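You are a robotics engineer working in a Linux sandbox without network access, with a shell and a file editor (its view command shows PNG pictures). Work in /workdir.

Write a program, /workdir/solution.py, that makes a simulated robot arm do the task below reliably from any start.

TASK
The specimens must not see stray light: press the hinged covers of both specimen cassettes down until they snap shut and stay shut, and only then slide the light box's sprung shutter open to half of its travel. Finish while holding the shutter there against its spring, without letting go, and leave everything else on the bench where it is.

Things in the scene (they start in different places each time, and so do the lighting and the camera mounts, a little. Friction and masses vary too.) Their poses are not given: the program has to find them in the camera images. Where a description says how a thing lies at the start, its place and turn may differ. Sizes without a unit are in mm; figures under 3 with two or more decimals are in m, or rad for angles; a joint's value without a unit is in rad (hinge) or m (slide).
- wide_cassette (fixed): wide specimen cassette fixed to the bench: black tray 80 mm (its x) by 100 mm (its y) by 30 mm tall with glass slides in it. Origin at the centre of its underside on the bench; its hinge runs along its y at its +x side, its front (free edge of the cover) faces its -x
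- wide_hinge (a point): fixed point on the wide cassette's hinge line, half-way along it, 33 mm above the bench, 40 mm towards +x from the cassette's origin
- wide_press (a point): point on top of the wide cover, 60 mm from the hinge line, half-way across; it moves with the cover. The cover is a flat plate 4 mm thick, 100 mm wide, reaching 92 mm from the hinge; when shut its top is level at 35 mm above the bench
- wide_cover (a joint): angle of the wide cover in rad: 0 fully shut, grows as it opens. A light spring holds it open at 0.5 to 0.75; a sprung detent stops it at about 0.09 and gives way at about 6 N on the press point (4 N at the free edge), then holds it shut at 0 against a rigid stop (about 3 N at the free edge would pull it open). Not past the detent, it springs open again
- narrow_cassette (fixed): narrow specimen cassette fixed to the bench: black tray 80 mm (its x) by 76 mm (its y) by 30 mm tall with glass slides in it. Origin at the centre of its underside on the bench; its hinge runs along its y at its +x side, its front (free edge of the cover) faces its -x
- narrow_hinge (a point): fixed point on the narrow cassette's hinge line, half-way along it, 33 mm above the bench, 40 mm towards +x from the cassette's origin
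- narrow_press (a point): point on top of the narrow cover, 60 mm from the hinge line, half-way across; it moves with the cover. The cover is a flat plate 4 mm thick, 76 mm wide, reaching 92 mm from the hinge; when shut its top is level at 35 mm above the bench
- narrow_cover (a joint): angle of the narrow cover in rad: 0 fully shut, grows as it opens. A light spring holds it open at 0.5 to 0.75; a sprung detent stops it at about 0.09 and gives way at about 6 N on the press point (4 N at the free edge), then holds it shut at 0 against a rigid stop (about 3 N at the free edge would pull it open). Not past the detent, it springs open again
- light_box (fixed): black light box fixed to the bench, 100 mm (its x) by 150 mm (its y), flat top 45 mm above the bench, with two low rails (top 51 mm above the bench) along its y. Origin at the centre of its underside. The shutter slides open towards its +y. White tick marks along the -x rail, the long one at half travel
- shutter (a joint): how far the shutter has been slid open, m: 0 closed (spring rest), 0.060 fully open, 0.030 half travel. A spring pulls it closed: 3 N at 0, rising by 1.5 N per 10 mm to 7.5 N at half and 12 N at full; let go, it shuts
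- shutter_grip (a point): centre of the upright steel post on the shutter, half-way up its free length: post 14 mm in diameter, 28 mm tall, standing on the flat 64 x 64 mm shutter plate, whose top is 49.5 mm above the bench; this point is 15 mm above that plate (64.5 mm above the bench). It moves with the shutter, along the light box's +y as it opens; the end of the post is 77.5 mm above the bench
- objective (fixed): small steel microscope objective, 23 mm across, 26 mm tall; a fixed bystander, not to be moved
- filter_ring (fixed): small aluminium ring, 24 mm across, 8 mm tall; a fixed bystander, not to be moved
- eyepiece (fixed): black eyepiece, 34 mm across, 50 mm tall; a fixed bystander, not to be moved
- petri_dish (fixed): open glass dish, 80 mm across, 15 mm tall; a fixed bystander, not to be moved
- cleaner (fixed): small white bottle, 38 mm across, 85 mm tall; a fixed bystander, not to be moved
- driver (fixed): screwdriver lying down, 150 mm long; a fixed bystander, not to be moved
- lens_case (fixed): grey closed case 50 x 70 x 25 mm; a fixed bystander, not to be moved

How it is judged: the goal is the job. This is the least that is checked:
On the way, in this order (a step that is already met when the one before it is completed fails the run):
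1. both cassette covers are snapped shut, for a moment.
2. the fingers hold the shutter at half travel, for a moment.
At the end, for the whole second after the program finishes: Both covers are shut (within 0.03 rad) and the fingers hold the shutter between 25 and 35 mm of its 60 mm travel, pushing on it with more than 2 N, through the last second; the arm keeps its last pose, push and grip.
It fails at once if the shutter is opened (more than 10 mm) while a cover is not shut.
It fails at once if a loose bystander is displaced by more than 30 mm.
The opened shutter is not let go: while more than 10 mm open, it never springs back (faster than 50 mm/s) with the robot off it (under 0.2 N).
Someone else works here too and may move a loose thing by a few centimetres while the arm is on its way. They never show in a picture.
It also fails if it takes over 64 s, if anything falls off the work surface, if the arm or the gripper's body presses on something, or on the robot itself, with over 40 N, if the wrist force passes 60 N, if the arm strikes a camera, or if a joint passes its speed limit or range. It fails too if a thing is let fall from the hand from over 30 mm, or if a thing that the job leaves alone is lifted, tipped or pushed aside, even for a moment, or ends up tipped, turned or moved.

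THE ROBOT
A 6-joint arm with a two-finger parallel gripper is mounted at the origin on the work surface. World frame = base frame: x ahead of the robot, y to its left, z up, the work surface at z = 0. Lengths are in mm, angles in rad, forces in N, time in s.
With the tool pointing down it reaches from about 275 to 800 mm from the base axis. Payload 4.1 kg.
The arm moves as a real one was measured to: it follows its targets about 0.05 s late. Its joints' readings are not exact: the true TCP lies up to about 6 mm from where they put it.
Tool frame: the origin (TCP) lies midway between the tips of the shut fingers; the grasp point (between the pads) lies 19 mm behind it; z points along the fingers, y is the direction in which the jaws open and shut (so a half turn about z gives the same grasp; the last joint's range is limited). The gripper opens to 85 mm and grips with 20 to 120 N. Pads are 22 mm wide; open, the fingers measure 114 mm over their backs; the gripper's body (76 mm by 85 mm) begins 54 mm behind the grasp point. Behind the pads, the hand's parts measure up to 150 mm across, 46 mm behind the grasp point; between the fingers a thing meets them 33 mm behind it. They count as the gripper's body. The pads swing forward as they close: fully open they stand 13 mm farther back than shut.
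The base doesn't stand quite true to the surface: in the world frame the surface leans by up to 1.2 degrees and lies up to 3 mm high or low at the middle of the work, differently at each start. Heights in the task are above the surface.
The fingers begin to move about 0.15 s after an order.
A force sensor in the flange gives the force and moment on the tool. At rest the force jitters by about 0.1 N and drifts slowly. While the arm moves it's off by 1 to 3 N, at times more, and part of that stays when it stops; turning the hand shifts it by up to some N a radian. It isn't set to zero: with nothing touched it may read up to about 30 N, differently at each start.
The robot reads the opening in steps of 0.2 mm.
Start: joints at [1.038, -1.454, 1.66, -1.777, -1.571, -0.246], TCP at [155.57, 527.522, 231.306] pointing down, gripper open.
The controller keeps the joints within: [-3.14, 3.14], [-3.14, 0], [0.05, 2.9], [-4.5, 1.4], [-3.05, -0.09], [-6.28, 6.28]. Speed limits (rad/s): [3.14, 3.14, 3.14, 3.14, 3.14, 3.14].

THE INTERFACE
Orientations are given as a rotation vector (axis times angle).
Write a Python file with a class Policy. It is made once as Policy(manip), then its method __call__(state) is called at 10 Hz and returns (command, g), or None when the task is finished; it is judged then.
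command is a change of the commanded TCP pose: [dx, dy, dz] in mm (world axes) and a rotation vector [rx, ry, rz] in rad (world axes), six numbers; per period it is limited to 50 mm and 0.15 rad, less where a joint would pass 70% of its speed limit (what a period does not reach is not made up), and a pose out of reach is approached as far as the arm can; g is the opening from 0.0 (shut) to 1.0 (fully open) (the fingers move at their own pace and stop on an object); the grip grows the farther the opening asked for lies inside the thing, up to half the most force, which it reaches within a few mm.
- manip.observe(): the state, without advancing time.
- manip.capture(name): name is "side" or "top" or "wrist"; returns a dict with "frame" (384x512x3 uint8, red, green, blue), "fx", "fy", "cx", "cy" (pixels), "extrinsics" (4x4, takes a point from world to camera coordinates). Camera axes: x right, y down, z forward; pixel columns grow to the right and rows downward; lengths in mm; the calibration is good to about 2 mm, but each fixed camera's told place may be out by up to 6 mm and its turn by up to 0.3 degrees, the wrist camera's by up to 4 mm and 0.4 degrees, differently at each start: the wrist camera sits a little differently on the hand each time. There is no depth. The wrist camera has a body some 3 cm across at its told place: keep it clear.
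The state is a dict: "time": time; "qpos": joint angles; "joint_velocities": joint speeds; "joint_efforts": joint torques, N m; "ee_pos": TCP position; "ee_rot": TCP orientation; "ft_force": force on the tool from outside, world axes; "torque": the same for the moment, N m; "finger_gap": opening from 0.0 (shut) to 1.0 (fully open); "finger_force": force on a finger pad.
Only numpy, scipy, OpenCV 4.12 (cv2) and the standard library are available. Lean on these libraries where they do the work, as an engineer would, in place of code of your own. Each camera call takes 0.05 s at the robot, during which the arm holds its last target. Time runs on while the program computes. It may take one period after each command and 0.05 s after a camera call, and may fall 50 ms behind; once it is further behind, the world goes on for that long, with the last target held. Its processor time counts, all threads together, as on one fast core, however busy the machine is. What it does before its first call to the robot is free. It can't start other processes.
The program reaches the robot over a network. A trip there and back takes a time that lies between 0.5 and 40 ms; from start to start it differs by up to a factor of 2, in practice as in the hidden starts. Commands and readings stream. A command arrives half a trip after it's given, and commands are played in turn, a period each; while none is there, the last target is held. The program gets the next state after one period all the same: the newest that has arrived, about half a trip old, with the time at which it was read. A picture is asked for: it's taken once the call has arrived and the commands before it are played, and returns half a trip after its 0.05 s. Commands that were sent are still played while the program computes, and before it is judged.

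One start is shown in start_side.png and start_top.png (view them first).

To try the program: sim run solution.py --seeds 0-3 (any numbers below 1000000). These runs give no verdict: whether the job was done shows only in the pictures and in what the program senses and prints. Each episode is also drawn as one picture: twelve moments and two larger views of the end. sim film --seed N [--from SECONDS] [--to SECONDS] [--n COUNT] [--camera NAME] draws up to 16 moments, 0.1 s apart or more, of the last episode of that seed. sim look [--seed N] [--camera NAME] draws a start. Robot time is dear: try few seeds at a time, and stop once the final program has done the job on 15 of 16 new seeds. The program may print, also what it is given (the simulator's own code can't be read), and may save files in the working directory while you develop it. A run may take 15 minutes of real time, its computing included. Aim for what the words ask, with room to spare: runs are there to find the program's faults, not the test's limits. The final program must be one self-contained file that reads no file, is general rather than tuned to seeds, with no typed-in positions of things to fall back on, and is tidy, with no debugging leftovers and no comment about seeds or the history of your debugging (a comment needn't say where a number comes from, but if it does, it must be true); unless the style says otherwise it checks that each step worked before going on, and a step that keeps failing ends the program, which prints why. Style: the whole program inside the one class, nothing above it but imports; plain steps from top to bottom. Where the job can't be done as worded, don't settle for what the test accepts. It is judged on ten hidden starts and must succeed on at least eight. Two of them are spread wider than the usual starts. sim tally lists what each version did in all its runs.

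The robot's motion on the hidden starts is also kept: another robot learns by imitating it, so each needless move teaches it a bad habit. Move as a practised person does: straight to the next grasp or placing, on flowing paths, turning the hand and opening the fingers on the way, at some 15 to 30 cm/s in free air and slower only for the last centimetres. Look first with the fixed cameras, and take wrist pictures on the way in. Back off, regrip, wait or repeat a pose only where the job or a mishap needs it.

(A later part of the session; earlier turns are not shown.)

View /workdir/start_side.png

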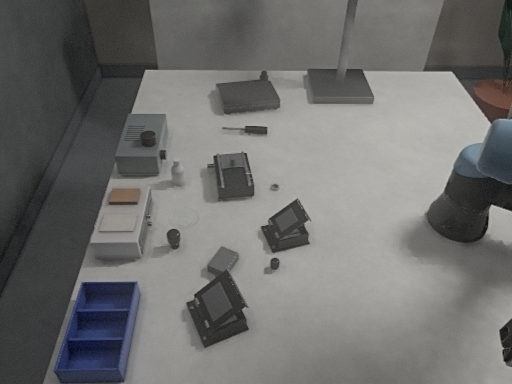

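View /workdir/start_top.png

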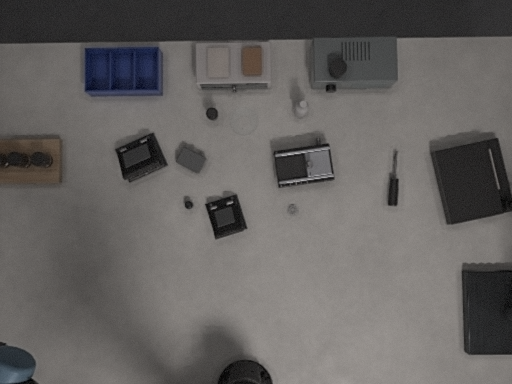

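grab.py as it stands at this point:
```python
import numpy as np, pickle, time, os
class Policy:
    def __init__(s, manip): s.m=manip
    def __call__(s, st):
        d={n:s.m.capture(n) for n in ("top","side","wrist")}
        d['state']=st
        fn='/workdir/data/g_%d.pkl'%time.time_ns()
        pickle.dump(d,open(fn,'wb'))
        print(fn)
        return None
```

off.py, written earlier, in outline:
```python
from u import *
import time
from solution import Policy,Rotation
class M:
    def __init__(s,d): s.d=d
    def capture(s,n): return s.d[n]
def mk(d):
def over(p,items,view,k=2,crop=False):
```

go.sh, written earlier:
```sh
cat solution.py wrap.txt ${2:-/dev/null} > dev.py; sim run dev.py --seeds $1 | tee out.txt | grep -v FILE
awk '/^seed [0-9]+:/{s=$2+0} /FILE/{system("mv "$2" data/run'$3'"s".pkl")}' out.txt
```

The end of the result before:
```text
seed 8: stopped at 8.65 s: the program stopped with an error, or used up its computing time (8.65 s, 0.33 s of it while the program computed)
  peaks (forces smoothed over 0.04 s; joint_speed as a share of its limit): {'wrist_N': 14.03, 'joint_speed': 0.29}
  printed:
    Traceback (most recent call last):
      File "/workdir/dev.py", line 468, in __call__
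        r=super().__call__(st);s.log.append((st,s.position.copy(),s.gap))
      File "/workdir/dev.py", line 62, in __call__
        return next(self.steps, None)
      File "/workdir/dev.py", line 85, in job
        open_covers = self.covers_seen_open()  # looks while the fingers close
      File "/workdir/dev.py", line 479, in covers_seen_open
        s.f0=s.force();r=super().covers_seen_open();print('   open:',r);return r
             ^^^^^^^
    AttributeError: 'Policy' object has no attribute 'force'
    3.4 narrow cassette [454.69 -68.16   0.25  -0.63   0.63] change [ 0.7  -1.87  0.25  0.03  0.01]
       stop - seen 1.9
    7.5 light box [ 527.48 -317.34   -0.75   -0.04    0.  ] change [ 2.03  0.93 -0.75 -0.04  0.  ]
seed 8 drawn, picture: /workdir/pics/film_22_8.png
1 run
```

```bash
cd /workdir; echo "    def force(s): return s.state['ft_force']" >> wrap.txt; bash go.sh 8 skip.txt skip
```

```text
seed 8: ran (22.15 s, 0.38 s of it while the program computed)
  peaks (forces smoothed over 0.04 s; joint_speed as a share of its limit): {'wrist_N': 15.77, 'joint_speed': 0.29}
  printed:
    3.4 narrow cassette [454.69 -68.16   0.25  -0.63   0.63] change [ 0.7  -1.87  0.25  0.03  0.01]
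       stop - seen 1.9
    7.5 light box [ 527.48 -317.34   -0.75   -0.04    0.  ] change [ 2.03  0.93 -0.75 -0.04  0.  ]
       open: ['wide cassette']
    12.5 wide cassette [403.31 294.93   1.62   0.27   0.58] change [-0.13  4.07  1.62  0.01 -0.04]
       stop - seen 0.4
    18.1 light box [ 527.35 -317.35   -0.85   -0.04    0.  ] change [-0.13 -0.01 -0.1  -0.    0.  ]
       open: []
       grip force [-2.51  1.45  3.57] gap 12.1
    Both covers are shut; holding the shutter 29.8 mm open against 7.6 N.
       end force [-0.8  -7.8  -1.39] moved [-0.25 30.35 -0.09] pad 60
seed 8 drawn, picture: /workdir/pics/film_23_8.png
1 run
```

```bash
cd /workdir; sim run solution.py --seeds 100-107 | tee f1.txt | sed 's/(forces smoothed.*limit)//' | grep -v printed
cat > ends.py <<'E'
import cv2,re,sys,numpy as np
F=re.findall(r'picture: (\S+)',open(sys.argv[1]).read());L=[]
for f in F:
    i=cv2.imread(f);L.append(np.hstack([i[740:1100,200:500],cv2.resize(i[760:1000,680:1120],None,fx=1.5,fy=1.5,interpolation=cv2.INTER_CUBIC)]))
cv2.imwrite('pics/ends.png',cv2.convertScaleAbs(np.vstack([np.hstack(L[i:i+2]) for i in range(0,len(L),2)]),alpha=1.3))
L=[cv2.resize(cv2.imread(f)[490:675,980:1130],None,fx=3.2,fy=3.2,interpolation=cv2.INTER_CUBIC) for f in F]
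cv2.imwrite('pics/ends_side.png',cv2.convertScaleAbs(np.vstack([np.hstack(L[:4]),np.hstack(L[4:])]),alpha=1.3))
E
python3 ends.py f1.txt
```

View /workdir/pics/ends.png

View /workdir/pics/ends_side.png

```text
seed 100: ran (17.46 s, 0.42 s of it while the program computed)
  peaks : {'wrist_N': 19.1, 'joint_speed': 0.26}
    Both covers are shut; holding the shutter 29.8 mm open against 7.8 N.
seed 101: ran (16.07 s, 0.52 s of it while the program computed)
  peaks : {'wrist_N': 16.91, 'joint_speed': 0.51}
    Both covers are shut; holding the shutter 30.2 mm open against 8.5 N.
seed 102: ran (16.08 s, 0.51 s of it while the program computed)
  peaks : {'wrist_N': 18.74, 'joint_speed': 0.3}
    Both covers are shut; holding the shutter 30.0 mm open against 8.1 N.
seed 103: ran (16.07 s, 0.61 s of it while the program computed)
  peaks : {'wrist_N': 19.39, 'joint_speed': 0.32}
    Both covers are shut; holding the shutter 30.5 mm open against 8.3 N.
seed 104: ran (15.27 s, 0.74 s of it while the program computed)
  peaks : {'wrist_N': 21.47, 'joint_speed': 0.46}
    Both covers are shut; holding the shutter 29.5 mm open against 7.2 N.
seed 105: ran (15.71 s, 0.53 s of it while the program computed)
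  peaks : {'wrist_N': 20.39, 'joint_speed': 0.25}
    Both covers are shut; holding the shutter 29.0 mm open against 7.5 N.
seed 106: ran (16.76 s, 0.52 s of it while the program computed)
  peaks : {'wrist_N': 15.88, 'joint_speed': 0.28}
    Both covers are shut; holding the shutter 29.8 mm open against 7.8 N.
seed 107: ran (15.26 s, 0.6 s of it while the program computed)
  peaks : {'wrist_N': 17.07, 'joint_speed': 0.43}
    Both covers are shut; holding the shutter 29.5 mm open against 8.4 N.
seed 100 drawn, picture: /workdir/pics/film_31_100.png
seed 101 drawn, picture: /workdir/pics/film_31_101.png
seed 102 drawn, picture: /workdir/pics/film_31_102.png
seed 103 drawn, picture: /workdir/pics/film_31_103.png
seed 104 drawn, picture: /workdir/pics/film_31_104.png
seed 105 drawn, picture: /workdir/pics/film_31_105.png
seed 106 drawn, picture: /workdir/pics/film_31_106.png
seed 107 drawn, picture: /workdir/pics/film_31_107.png
8 run
```

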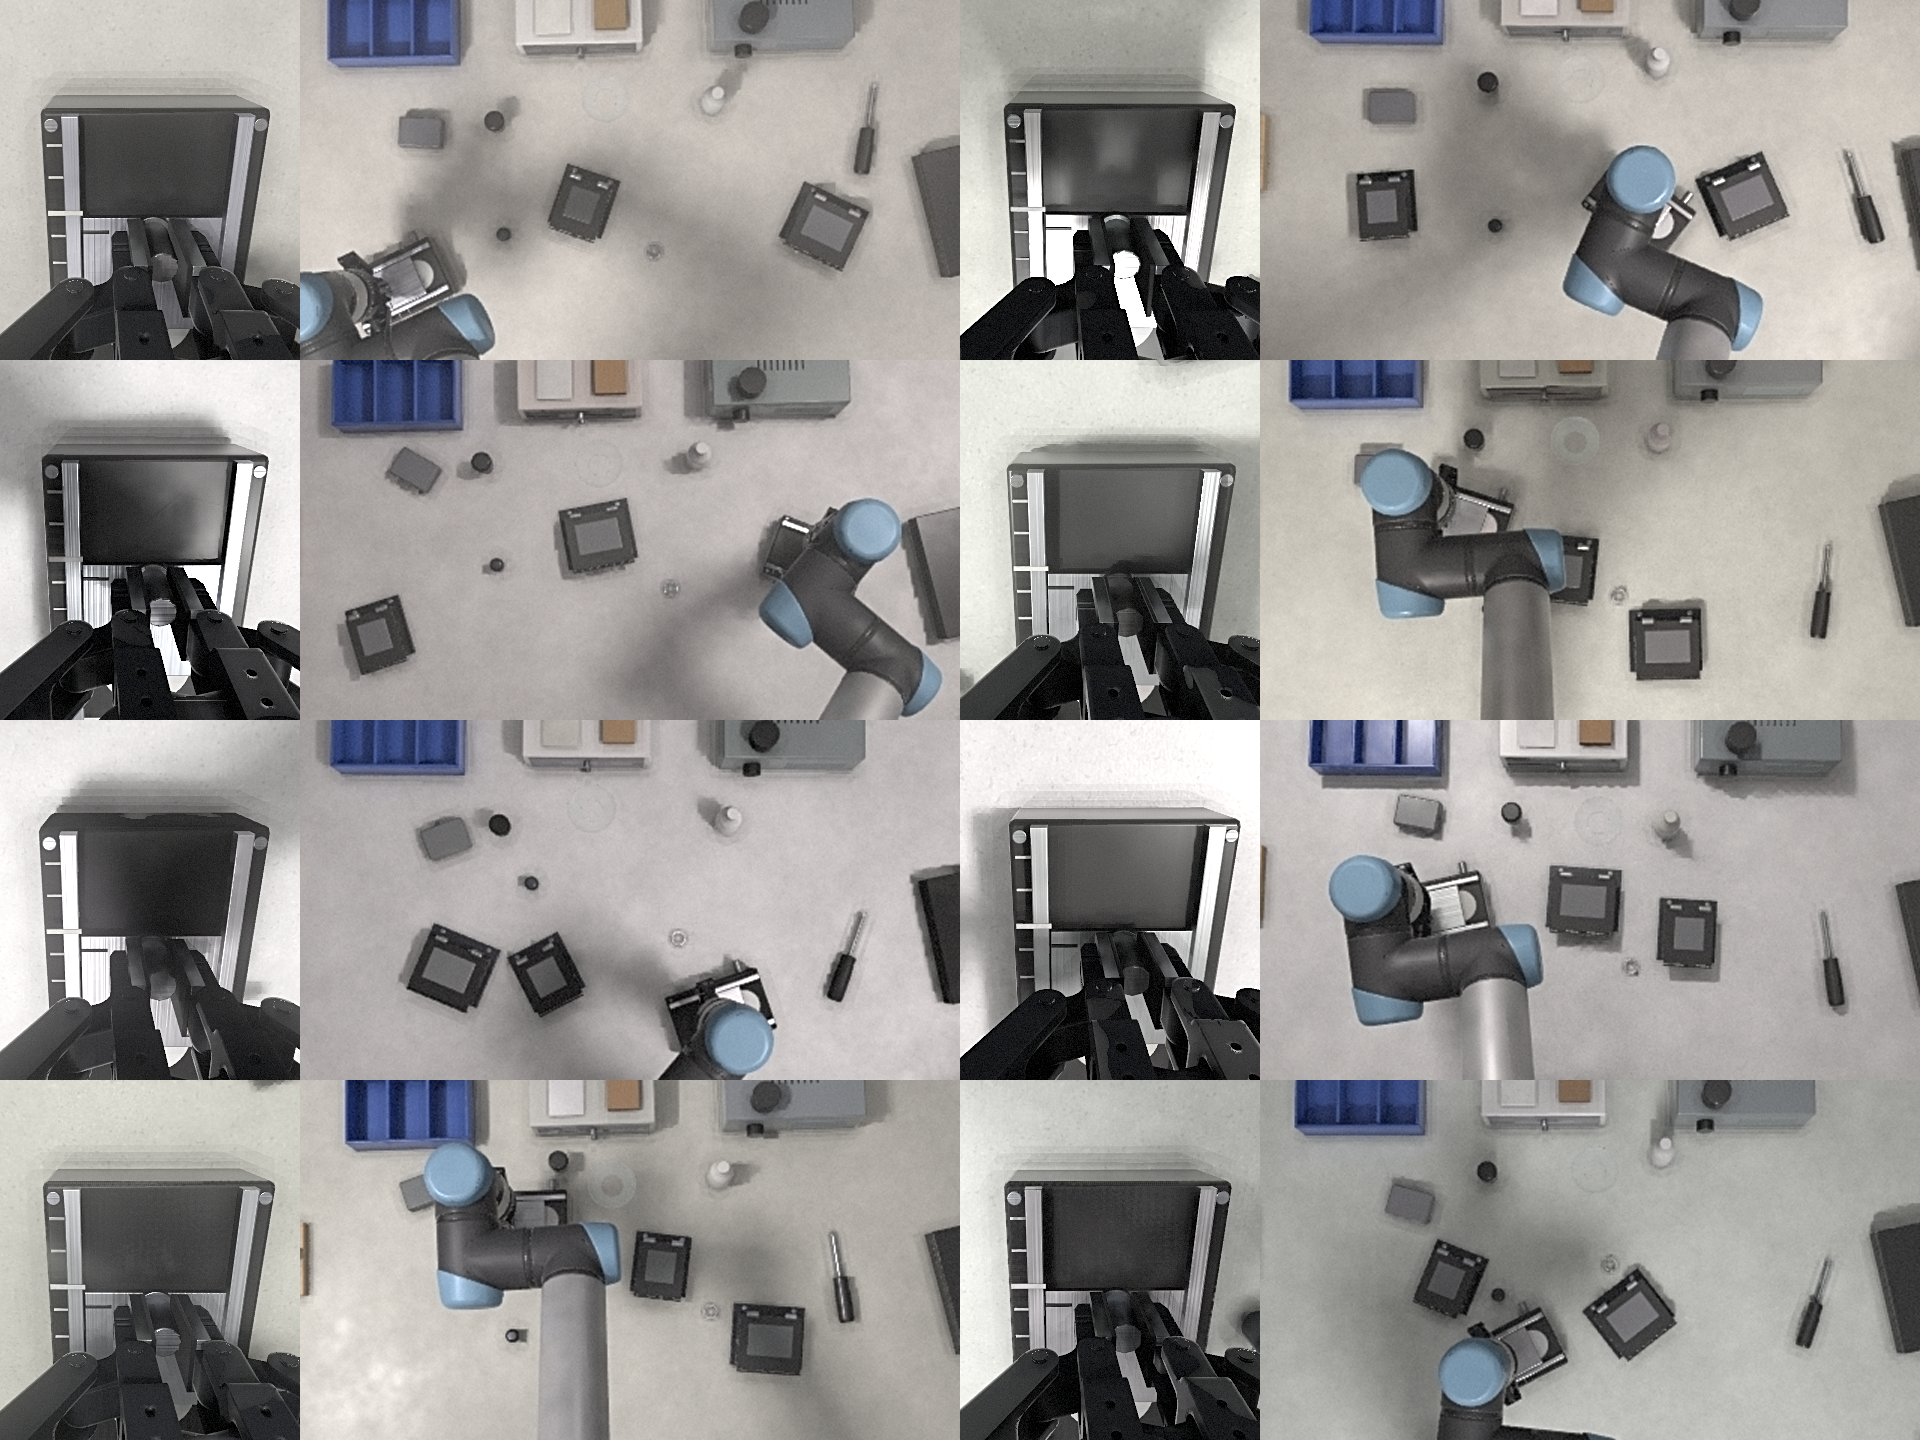

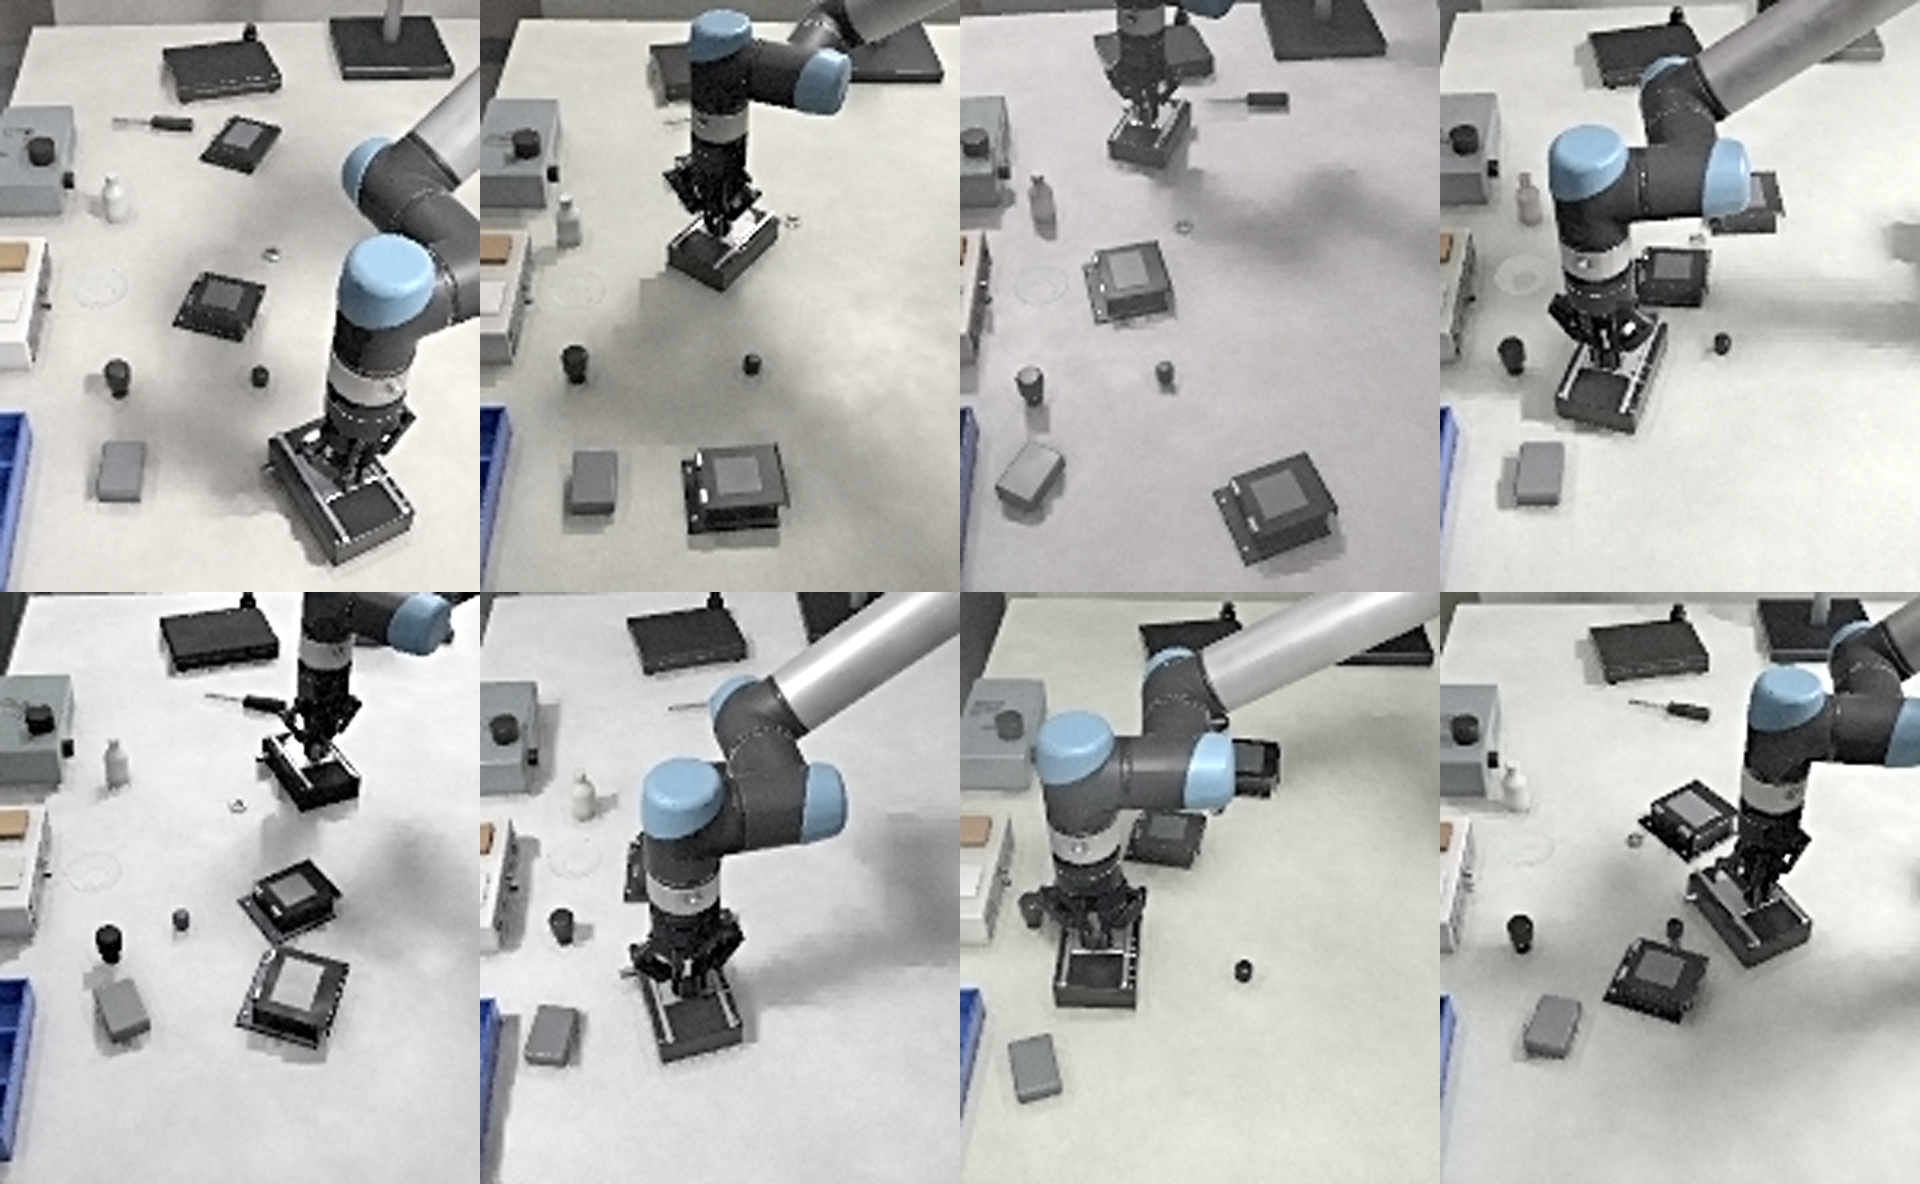

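```bash
cd /workdir; sim run solution.py --seeds 108-115 | tee f2.txt | sed 's/(forces smoothed.*limit)//' | grep -v 'printed\|drawn'; python3 ends.py f2.txt; sim tally
```

View /workdir/pics/ends.png

View /workdir/pics/ends_side.png

```text
seed 108: ran (16.85 s, 0.58 s of it while the program computed)
  peaks : {'wrist_N': 18.83, 'joint_speed': 0.18}
    Both covers are shut; holding the shutter 30.2 mm open against 8.2 N.
seed 109: ran (16.07 s, 0.53 s of it while the program computed)
  peaks : {'wrist_N': 18.08, 'joint_speed': 0.35}
    Both covers are shut; holding the shutter 30.0 mm open against 8.2 N.
seed 110: ran (17.14 s, 0.6 s of it while the program computed)
  peaks : {'wrist_N': 18.68, 'joint_speed': 0.32}
    Both covers are shut; holding the shutter 30.0 mm open against 8.0 N.
seed 111: ran (10.65 s, 0.68 s of it while the program computed)
  peaks : {'wrist_N': 19.64, 'joint_speed': 0.6}
    Stopped: the wrist camera does not find the narrow cassette
seed 112: ran (2.02 s, 0.54 s of it while the program computed)
  peaks : {'wrist_N': 0.03, 'joint_speed': 0.0}
    Stopped: the wrist camera does not see the fingers
seed 113: ran (15.09 s, 0.51 s of it while the program computed)
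  peaks : {'wrist_N': 18.45, 'joint_speed': 0.3}
    Both covers are shut; holding the shutter 30.0 mm open against 7.8 N.
seed 114: ran (17.26 s, 0.62 s of it while the program computed)
  peaks : {'wrist_N': 16.12, 'joint_speed': 0.27}
    Both covers are shut; holding the shutter 30.0 mm open against 7.9 N.
seed 115: ran (14.94 s, 0.59 s of it while the program computed)
  peaks : {'wrist_N': 20.24, 'joint_speed': 0.3}
    Both covers are shut; holding the shutter 29.5 mm open against 8.3 N.
8 run
version 1, grab.py: 8 runs, on seeds 0-7; peak wrist force 0 N, highest fall 0 mm
version 2, survey.py: 1 runs, on seeds 0; peak wrist force 26 N, highest fall 0 mm
version 3, dev.py: 2 runs, on seeds 0-1; peak wrist force 17 N, highest fall 0 mm
version 4, dev.py: 4 runs, on seeds 2-5; peak wrist force 30 N, highest fall 0 mm
version 5, dev.py: 4 runs, on seeds 6-9; peak wrist force 22 N, highest fall 0 mm
version 6, dev.py: 1 runs, on seeds 8; peak wrist force 70 N, highest fall 0 mm
version 7, dev.py: 1 runs, on seeds 8; peak wrist force 26 N, highest fall 0 mm
version 8, dev.py: 1 runs, on seeds 8; peak wrist force 14 N, highest fall 0 mm
version 9, dev.py: 1 runs, on seeds 8; peak wrist force 16 N, highest fall 0 mm
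version 10, solution.py as it stands: 16 runs, on seeds 100-115; peak wrist force 22 N, highest fall 0 mm
Traceback (most recent call last):
  File "/workdir/ends.py", line 5, in <module>
    cv2.imwrite('pics/ends.png',cv2.convertScaleAbs(np.vstack([np.hstack(L[i:i+2]) for i in range(0,len(L),2)]),alpha=1.3))
                                                    ~~~~~~~~~^^^^^^^^^^^^^^^^^^^^^^^^^^^^^^^^^^^^^^^^^^^^^^^^^^
ValueError: all the input array dimensions except for the concatenation axis must match exactly, but along dimension 1, the array at index 0 has size 1920 and the array at index 3 has size 960
```

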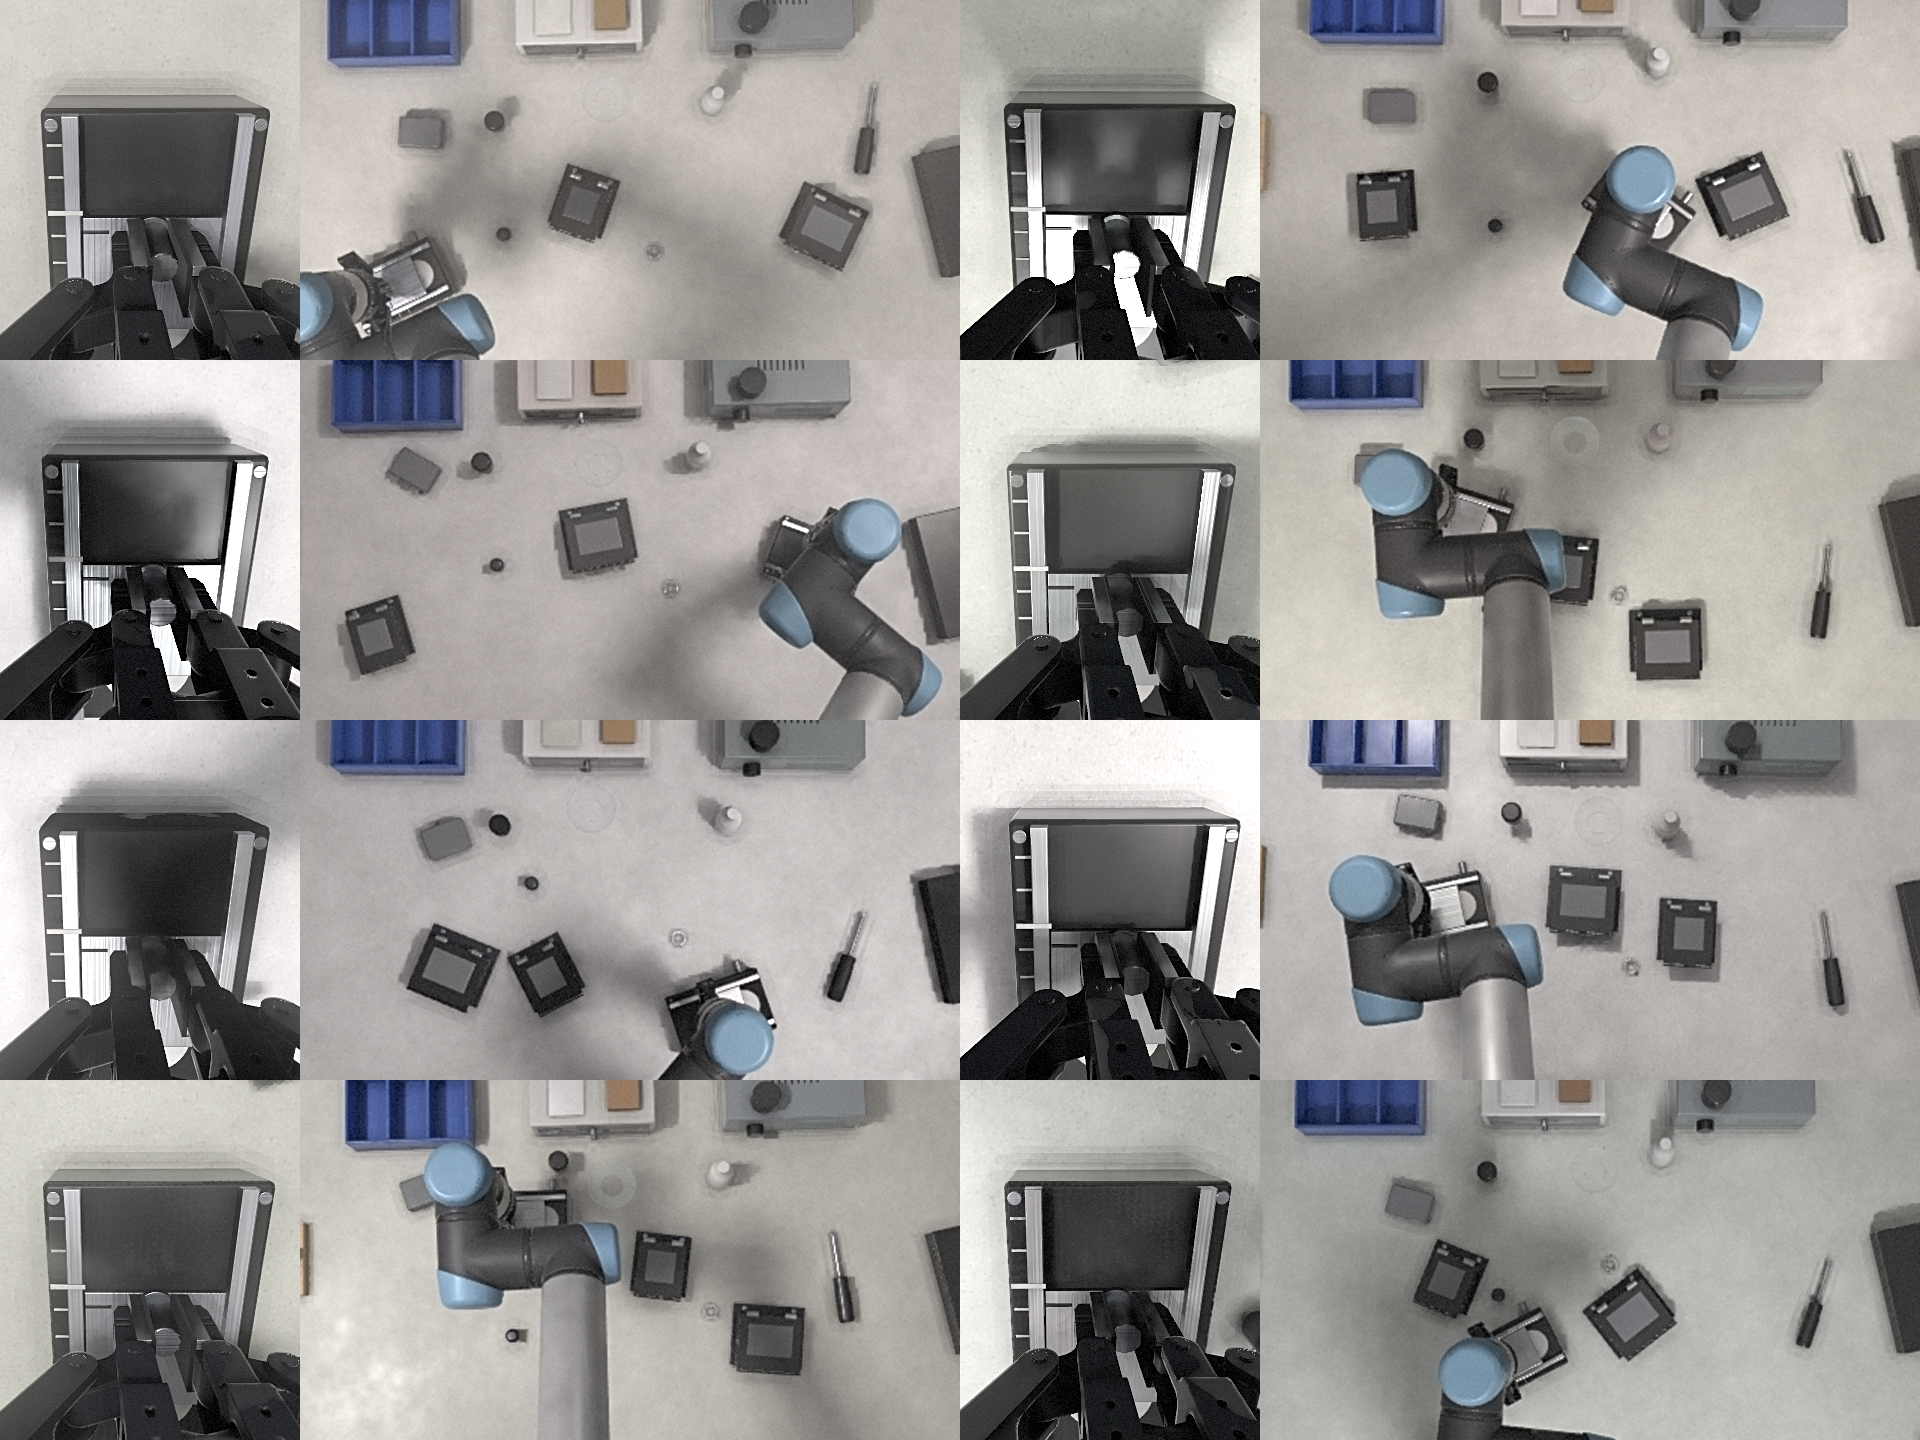

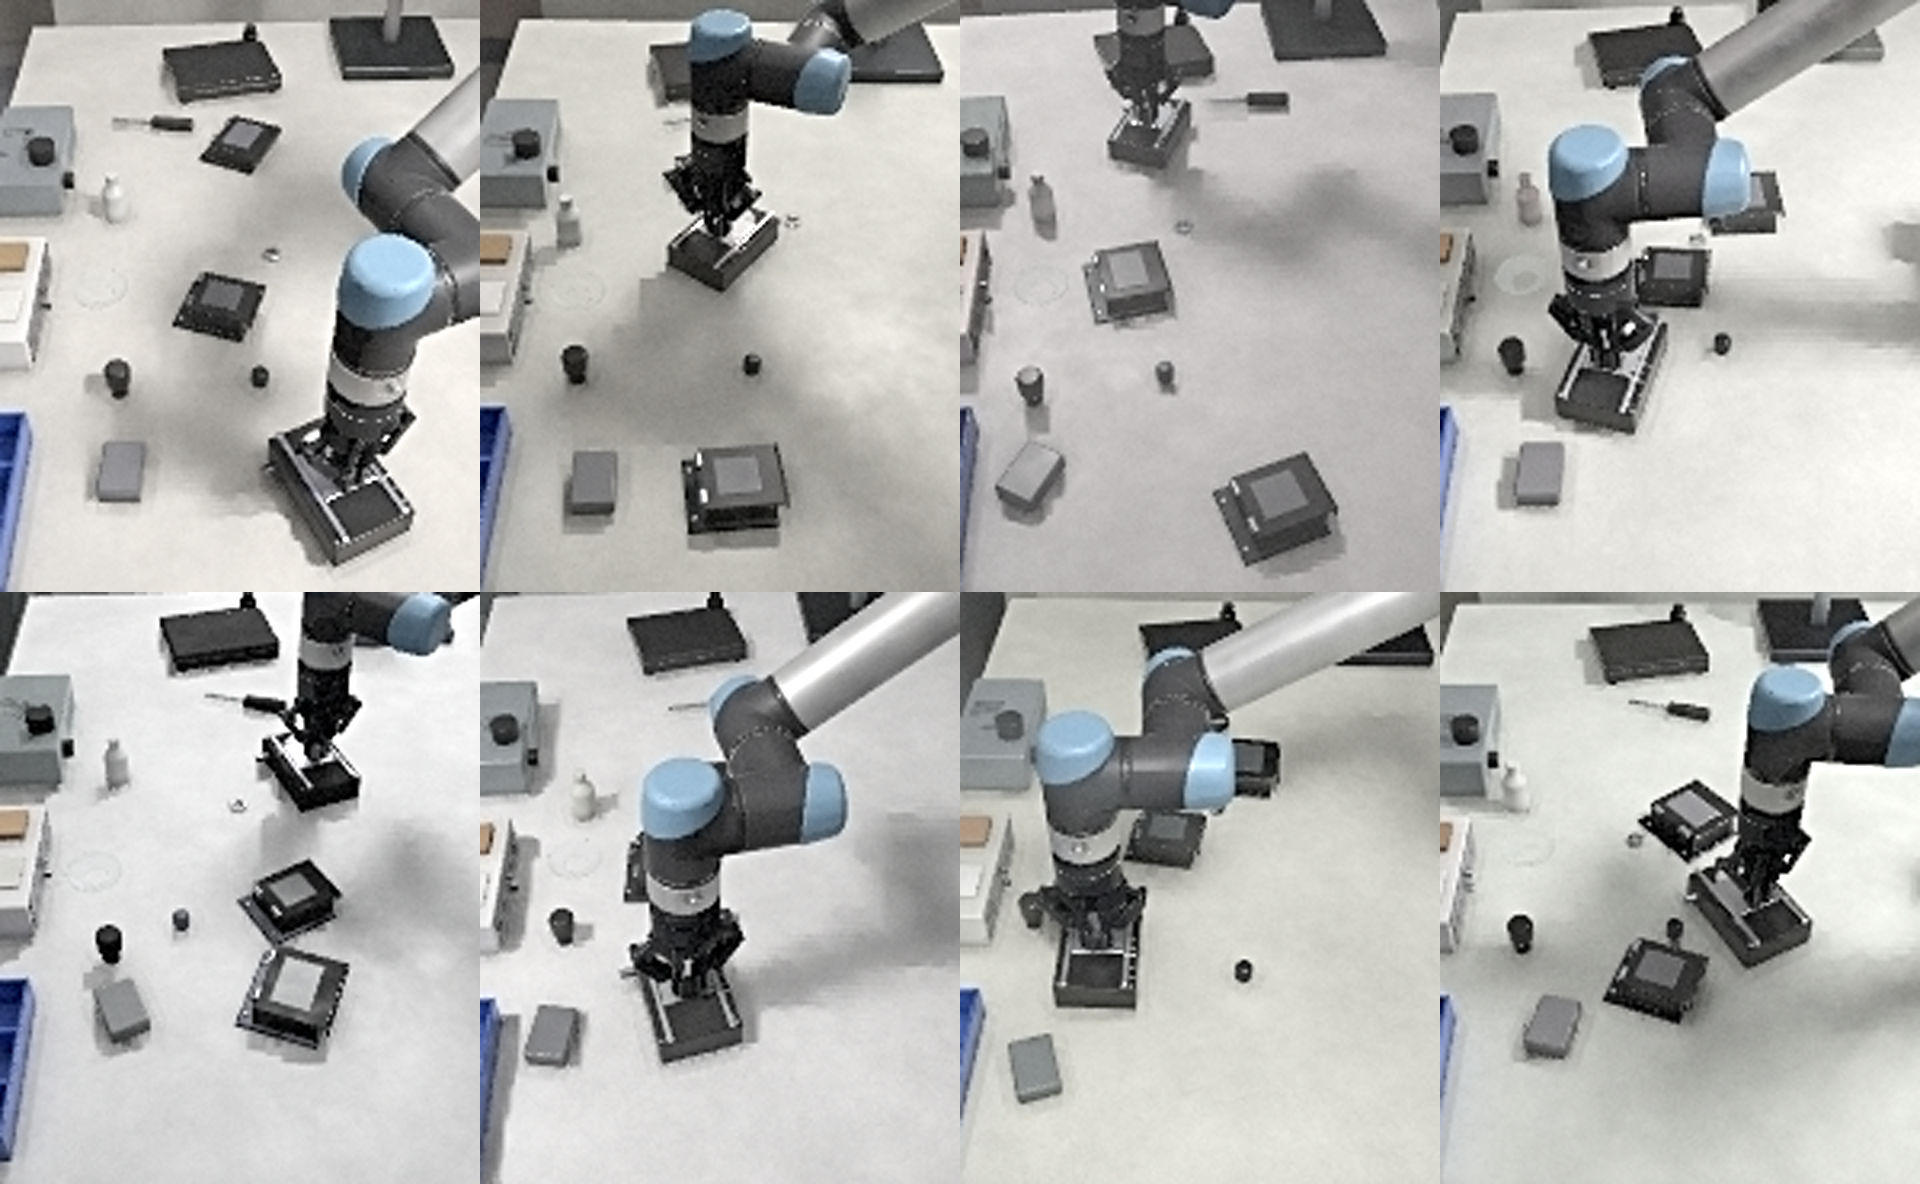

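```bash
cd /workdir; export OPENBLAS_NUM_THREADS=1; for r in 111-112 20-43; do sim run grab.py --seeds $r > g.txt; awk '/^seed [0-9]+:/{s=$2+0} /data\/g_/{system("mv "$1" data/s"s".pkl")}' g.txt; done
cat > all.py <<'E'
from off import *
import sys
A=[];F=[]
for i in map(int,sys.argv[1:]):
    p=mk(load(f'data/s{i}.pkl'));p.MIN_MATCH=0;t=time.process_time();p.find_things();t=time.process_time()-t
    def fv():
        v=p.look('wrist',290);v['t']=v['R']@p.position+v['t'];v['R']=v['R']@p.rotation.as_matrix();return v
    fs=p.match('fingers',np.zeros(5),fv(),16)[0];p.calibrate_wrist_camera();top,side=p.look('top'),p.look('side');o=[];sp=p.dark_spots(top)
    for n,q in p.poses.items():
        def f(a):
            x,r=p.match(n,q+[0,0,0,np.radians(a),0],top,20 if a else 1);return (x+p.match(n,r,side,10)[0])/2
        other=max([p.best_turn(n,s,top,side)[0] for s in sp if min(np.linalg.norm(s-r[:2]) for r in p.poses.values())>110]+[0])
        o+=['(%4d %4d %4d) %.2f/%.2f/%.2f'%(q[0],q[1],np.degrees(q[3]),f(0),max(f(a) for a in range(45,320,9)),other)]
    print('%3d'%i,*o,'F %.2f'%fs,p.camera_shift.round(1),'%.1f'%t)
    A+=[over(p,p.poses.items(),top,1.25),over(p,p.poses.items(),side,1.25),over(p,[('fingers',np.zeros(5))],dict(fv(),grey=p.look('wrist',384)['grey']),1.25)]
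    F.append(over(p,[('fingers',np.zeros(5))],fv(),2)[465:,320:960])
grid(A[:6],3,'pics/a.png');grid(F,3,'pics/f.png')
E
python3 all.py 111 112 $(seq 20 43)
```

View /workdir/pics/a.png

```text
111 ( 429 -221   18) 0.85/0.75/0.50 ( 449  -50 -113) 0.75/0.75/0.57 ( 554  167   11) 0.77/0.52/0.50 F 0.94 [ 1.4  0.9 -1.3] 0.9
112 ( 405  323    4) 0.79/0.67/0.66 ( 540    9   22) 0.87/0.72/0.63 ( 457 -239  -11) 0.77/0.59/0.56 F 0.60 [ 2.8 -0.5 -2.2] 0.8
 20 ( 451  261  -14) 0.91/0.75/0.57 ( 597    5  -14) 0.90/0.79/0.56 ( 490 -292   29) 0.79/0.57/0.65 F 0.87 [ 0.9  0.  -2.6] 0.6
 21 ( 575 -280    0) 0.85/0.70/0.62 ( 565  -85  -23) 0.83/0.77/0.57 ( 499  354    0) 0.81/0.56/0.49 F 0.92 [ 0.8 -1.  -2.7] 0.5
 22 ( 468 -257  -11) 0.85/0.70/0.67 ( 487   42   -6) 0.89/0.75/0.66 ( 497  319   41) 0.83/0.61/0.61 F 0.95 [1.2 0.9 0.3] 0.8
 23 ( 630  272  -14) 0.83/0.73/0.56 ( 595 -332   -6) 0.79/0.72/0.57 ( 485  -50  -22) 0.84/0.56/0.51 F 0.88 [ 1.   1.7 -4.2] 0.7
 24 ( 449  336   26) 0.88/0.77/0.69 ( 564 -288    4) 0.88/0.76/0.64 ( 588   56  -23) 0.83/0.53/0.55 F 0.86 [-2.3 -3.5 -0.6] 0.7
 25 ( 436 -165  -11) 0.80/0.67/0.60 ( 487 -654  124) 0.57/0.57/0.56 ( 529  -12    4) 0.67/0.46/0.48 F 0.94 [-1.7  1.5 -0.8] 0.6
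 26 ( 532   84   -6) 0.91/0.77/0.60 ( 439  349    4) 0.91/0.76/0.57 ( 536 -258  -18) 0.81/0.60/0.52 F 0.91 [-0.1  3.1 -1.1] 0.7
 27 ( 428  251  -71) 0.73/0.73/0.64 ( 483 -137   11) 0.81/0.68/0.64 ( 519   51  -14) 0.75/0.55/0.54 F 0.79 [ 3.  -0.7 -0.2] 0.7
 28 ( 442   90  -26) 0.67/0.59/0.64 ( 516  226   -6) 0.75/0.64/0.62 ( 516 -122   34) 0.84/0.61/0.52 F 0.95 [-1.1 -2.1 -0.4] 0.7
 29 ( 569  356   18) 0.84/0.70/0.69 ( 563 -272   -4) 0.86/0.77/0.66 ( 479 -110  -34) 0.81/0.55/0.61 F 0.92 [ 1.1  2.2 -2.5] 0.7
 30 ( 484 -334    0) 0.68/0.68/0.61 ( 489   86   34) 0.84/0.74/0.56 ( 420  232   -6) 0.76/0.56/0.57 F 0.75 [0.8 1.6 1.2] 0.5
 31 ( 646 -213   22) 0.91/0.77/0.60 ( 634  235   11) 0.88/0.73/0.56 ( 560  -35   -8) 0.75/0.59/0.48 F 0.87 [ 3.4 -1.8 -2.2] 0.6
 32 ( 454  337   -6) 0.91/0.75/0.66 ( 588    0   11) 0.93/0.81/0.61 ( 611 -295    0) 0.78/0.53/0.53 F 0.76 [ 0.1  0.2 -2.8] 0.7
 33 ( 537 -267  -11) 0.89/0.75/0.61 ( 483  336    4) 0.90/0.73/0.60 ( 491  -77    4) 0.76/0.53/0.53 F 0.84 [ 0.7 -3.7 -1. ] 0.7
 34 ( 482  187 -105) 0.73/0.71/0.59 ( 464   21   -4) 0.83/0.70/0.60 ( 484 -286   29) 0.79/0.59/0.49 F 0.94 [-0.9  2.3 -1.3] 0.7
 35 ( 612 -260    0) 0.81/0.67/0.65 ( 590 -126   -6) 0.76/0.75/0.62 ( 493  337   14) 0.85/0.63/0.57 F 0.76 [1.5 1.2 2.3] 0.7
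 36 ( 434 -113  -26) 0.87/0.74/0.54 ( 577 -313  -18) 0.86/0.73/0.56 ( 416  124   11) 0.82/0.58/0.48 F 0.96 [ 2.2 -1.   0.4] 0.6
 37 ( 582  162  -11) 0.88/0.68/0.67 ( 421 -172   26) 0.91/0.78/0.63 ( 498    9    4) 0.73/0.48/0.58 F 0.86 [-0.4  0.3  1.4] 0.6
 38 ( 591  355    4) 0.87/0.71/0.59 ( 445  -24  -37) 0.82/0.70/0.60 ( 578 -219   -4) 0.78/0.56/0.49 F 0.94 [ 1.3  2.1 -1.7] 0.7
 39 ( 472  -62  -37) 0.64/0.59/0.62 ( 551 -164   11) 0.79/0.67/0.61 ( 460  364  -14) 0.83/0.60/0.50 F 0.85 [ 2.4 -1.6 -1.6] 0.7
 40 ( 504  114    0) 0.94/0.77/0.67 ( 630 -172    0) 0.92/0.81/0.63 ( 562  311    6) 0.84/0.51/0.56 F 0.85 [-1.9 -0.4  1.8] 0.9
 41 ( 394 -190    0) 0.87/0.72/0.62 ( 562    5   -4) 0.86/0.70/0.61 ( 432  203   23) 0.83/0.59/0.49 F 0.85 [ 0.6 -1.4 -4.8] 0.7
 42 ( 604  238    8) 0.81/0.70/0.59 ( 514 -239   18) 0.76/0.72/0.58 ( 472   34   26) 0.78/0.56/0.51 F 0.94 [-0.9  0.3 -1.4] 0.8
 43 ( 535   64   29) 0.89/0.73/0.64 ( 592 -294    0) 0.92/0.81/0.62 ( 399  317    4) 0.82/0.50/0.52 F 0.63 [ 0.5 -2.5 -2.8] 0.8
```

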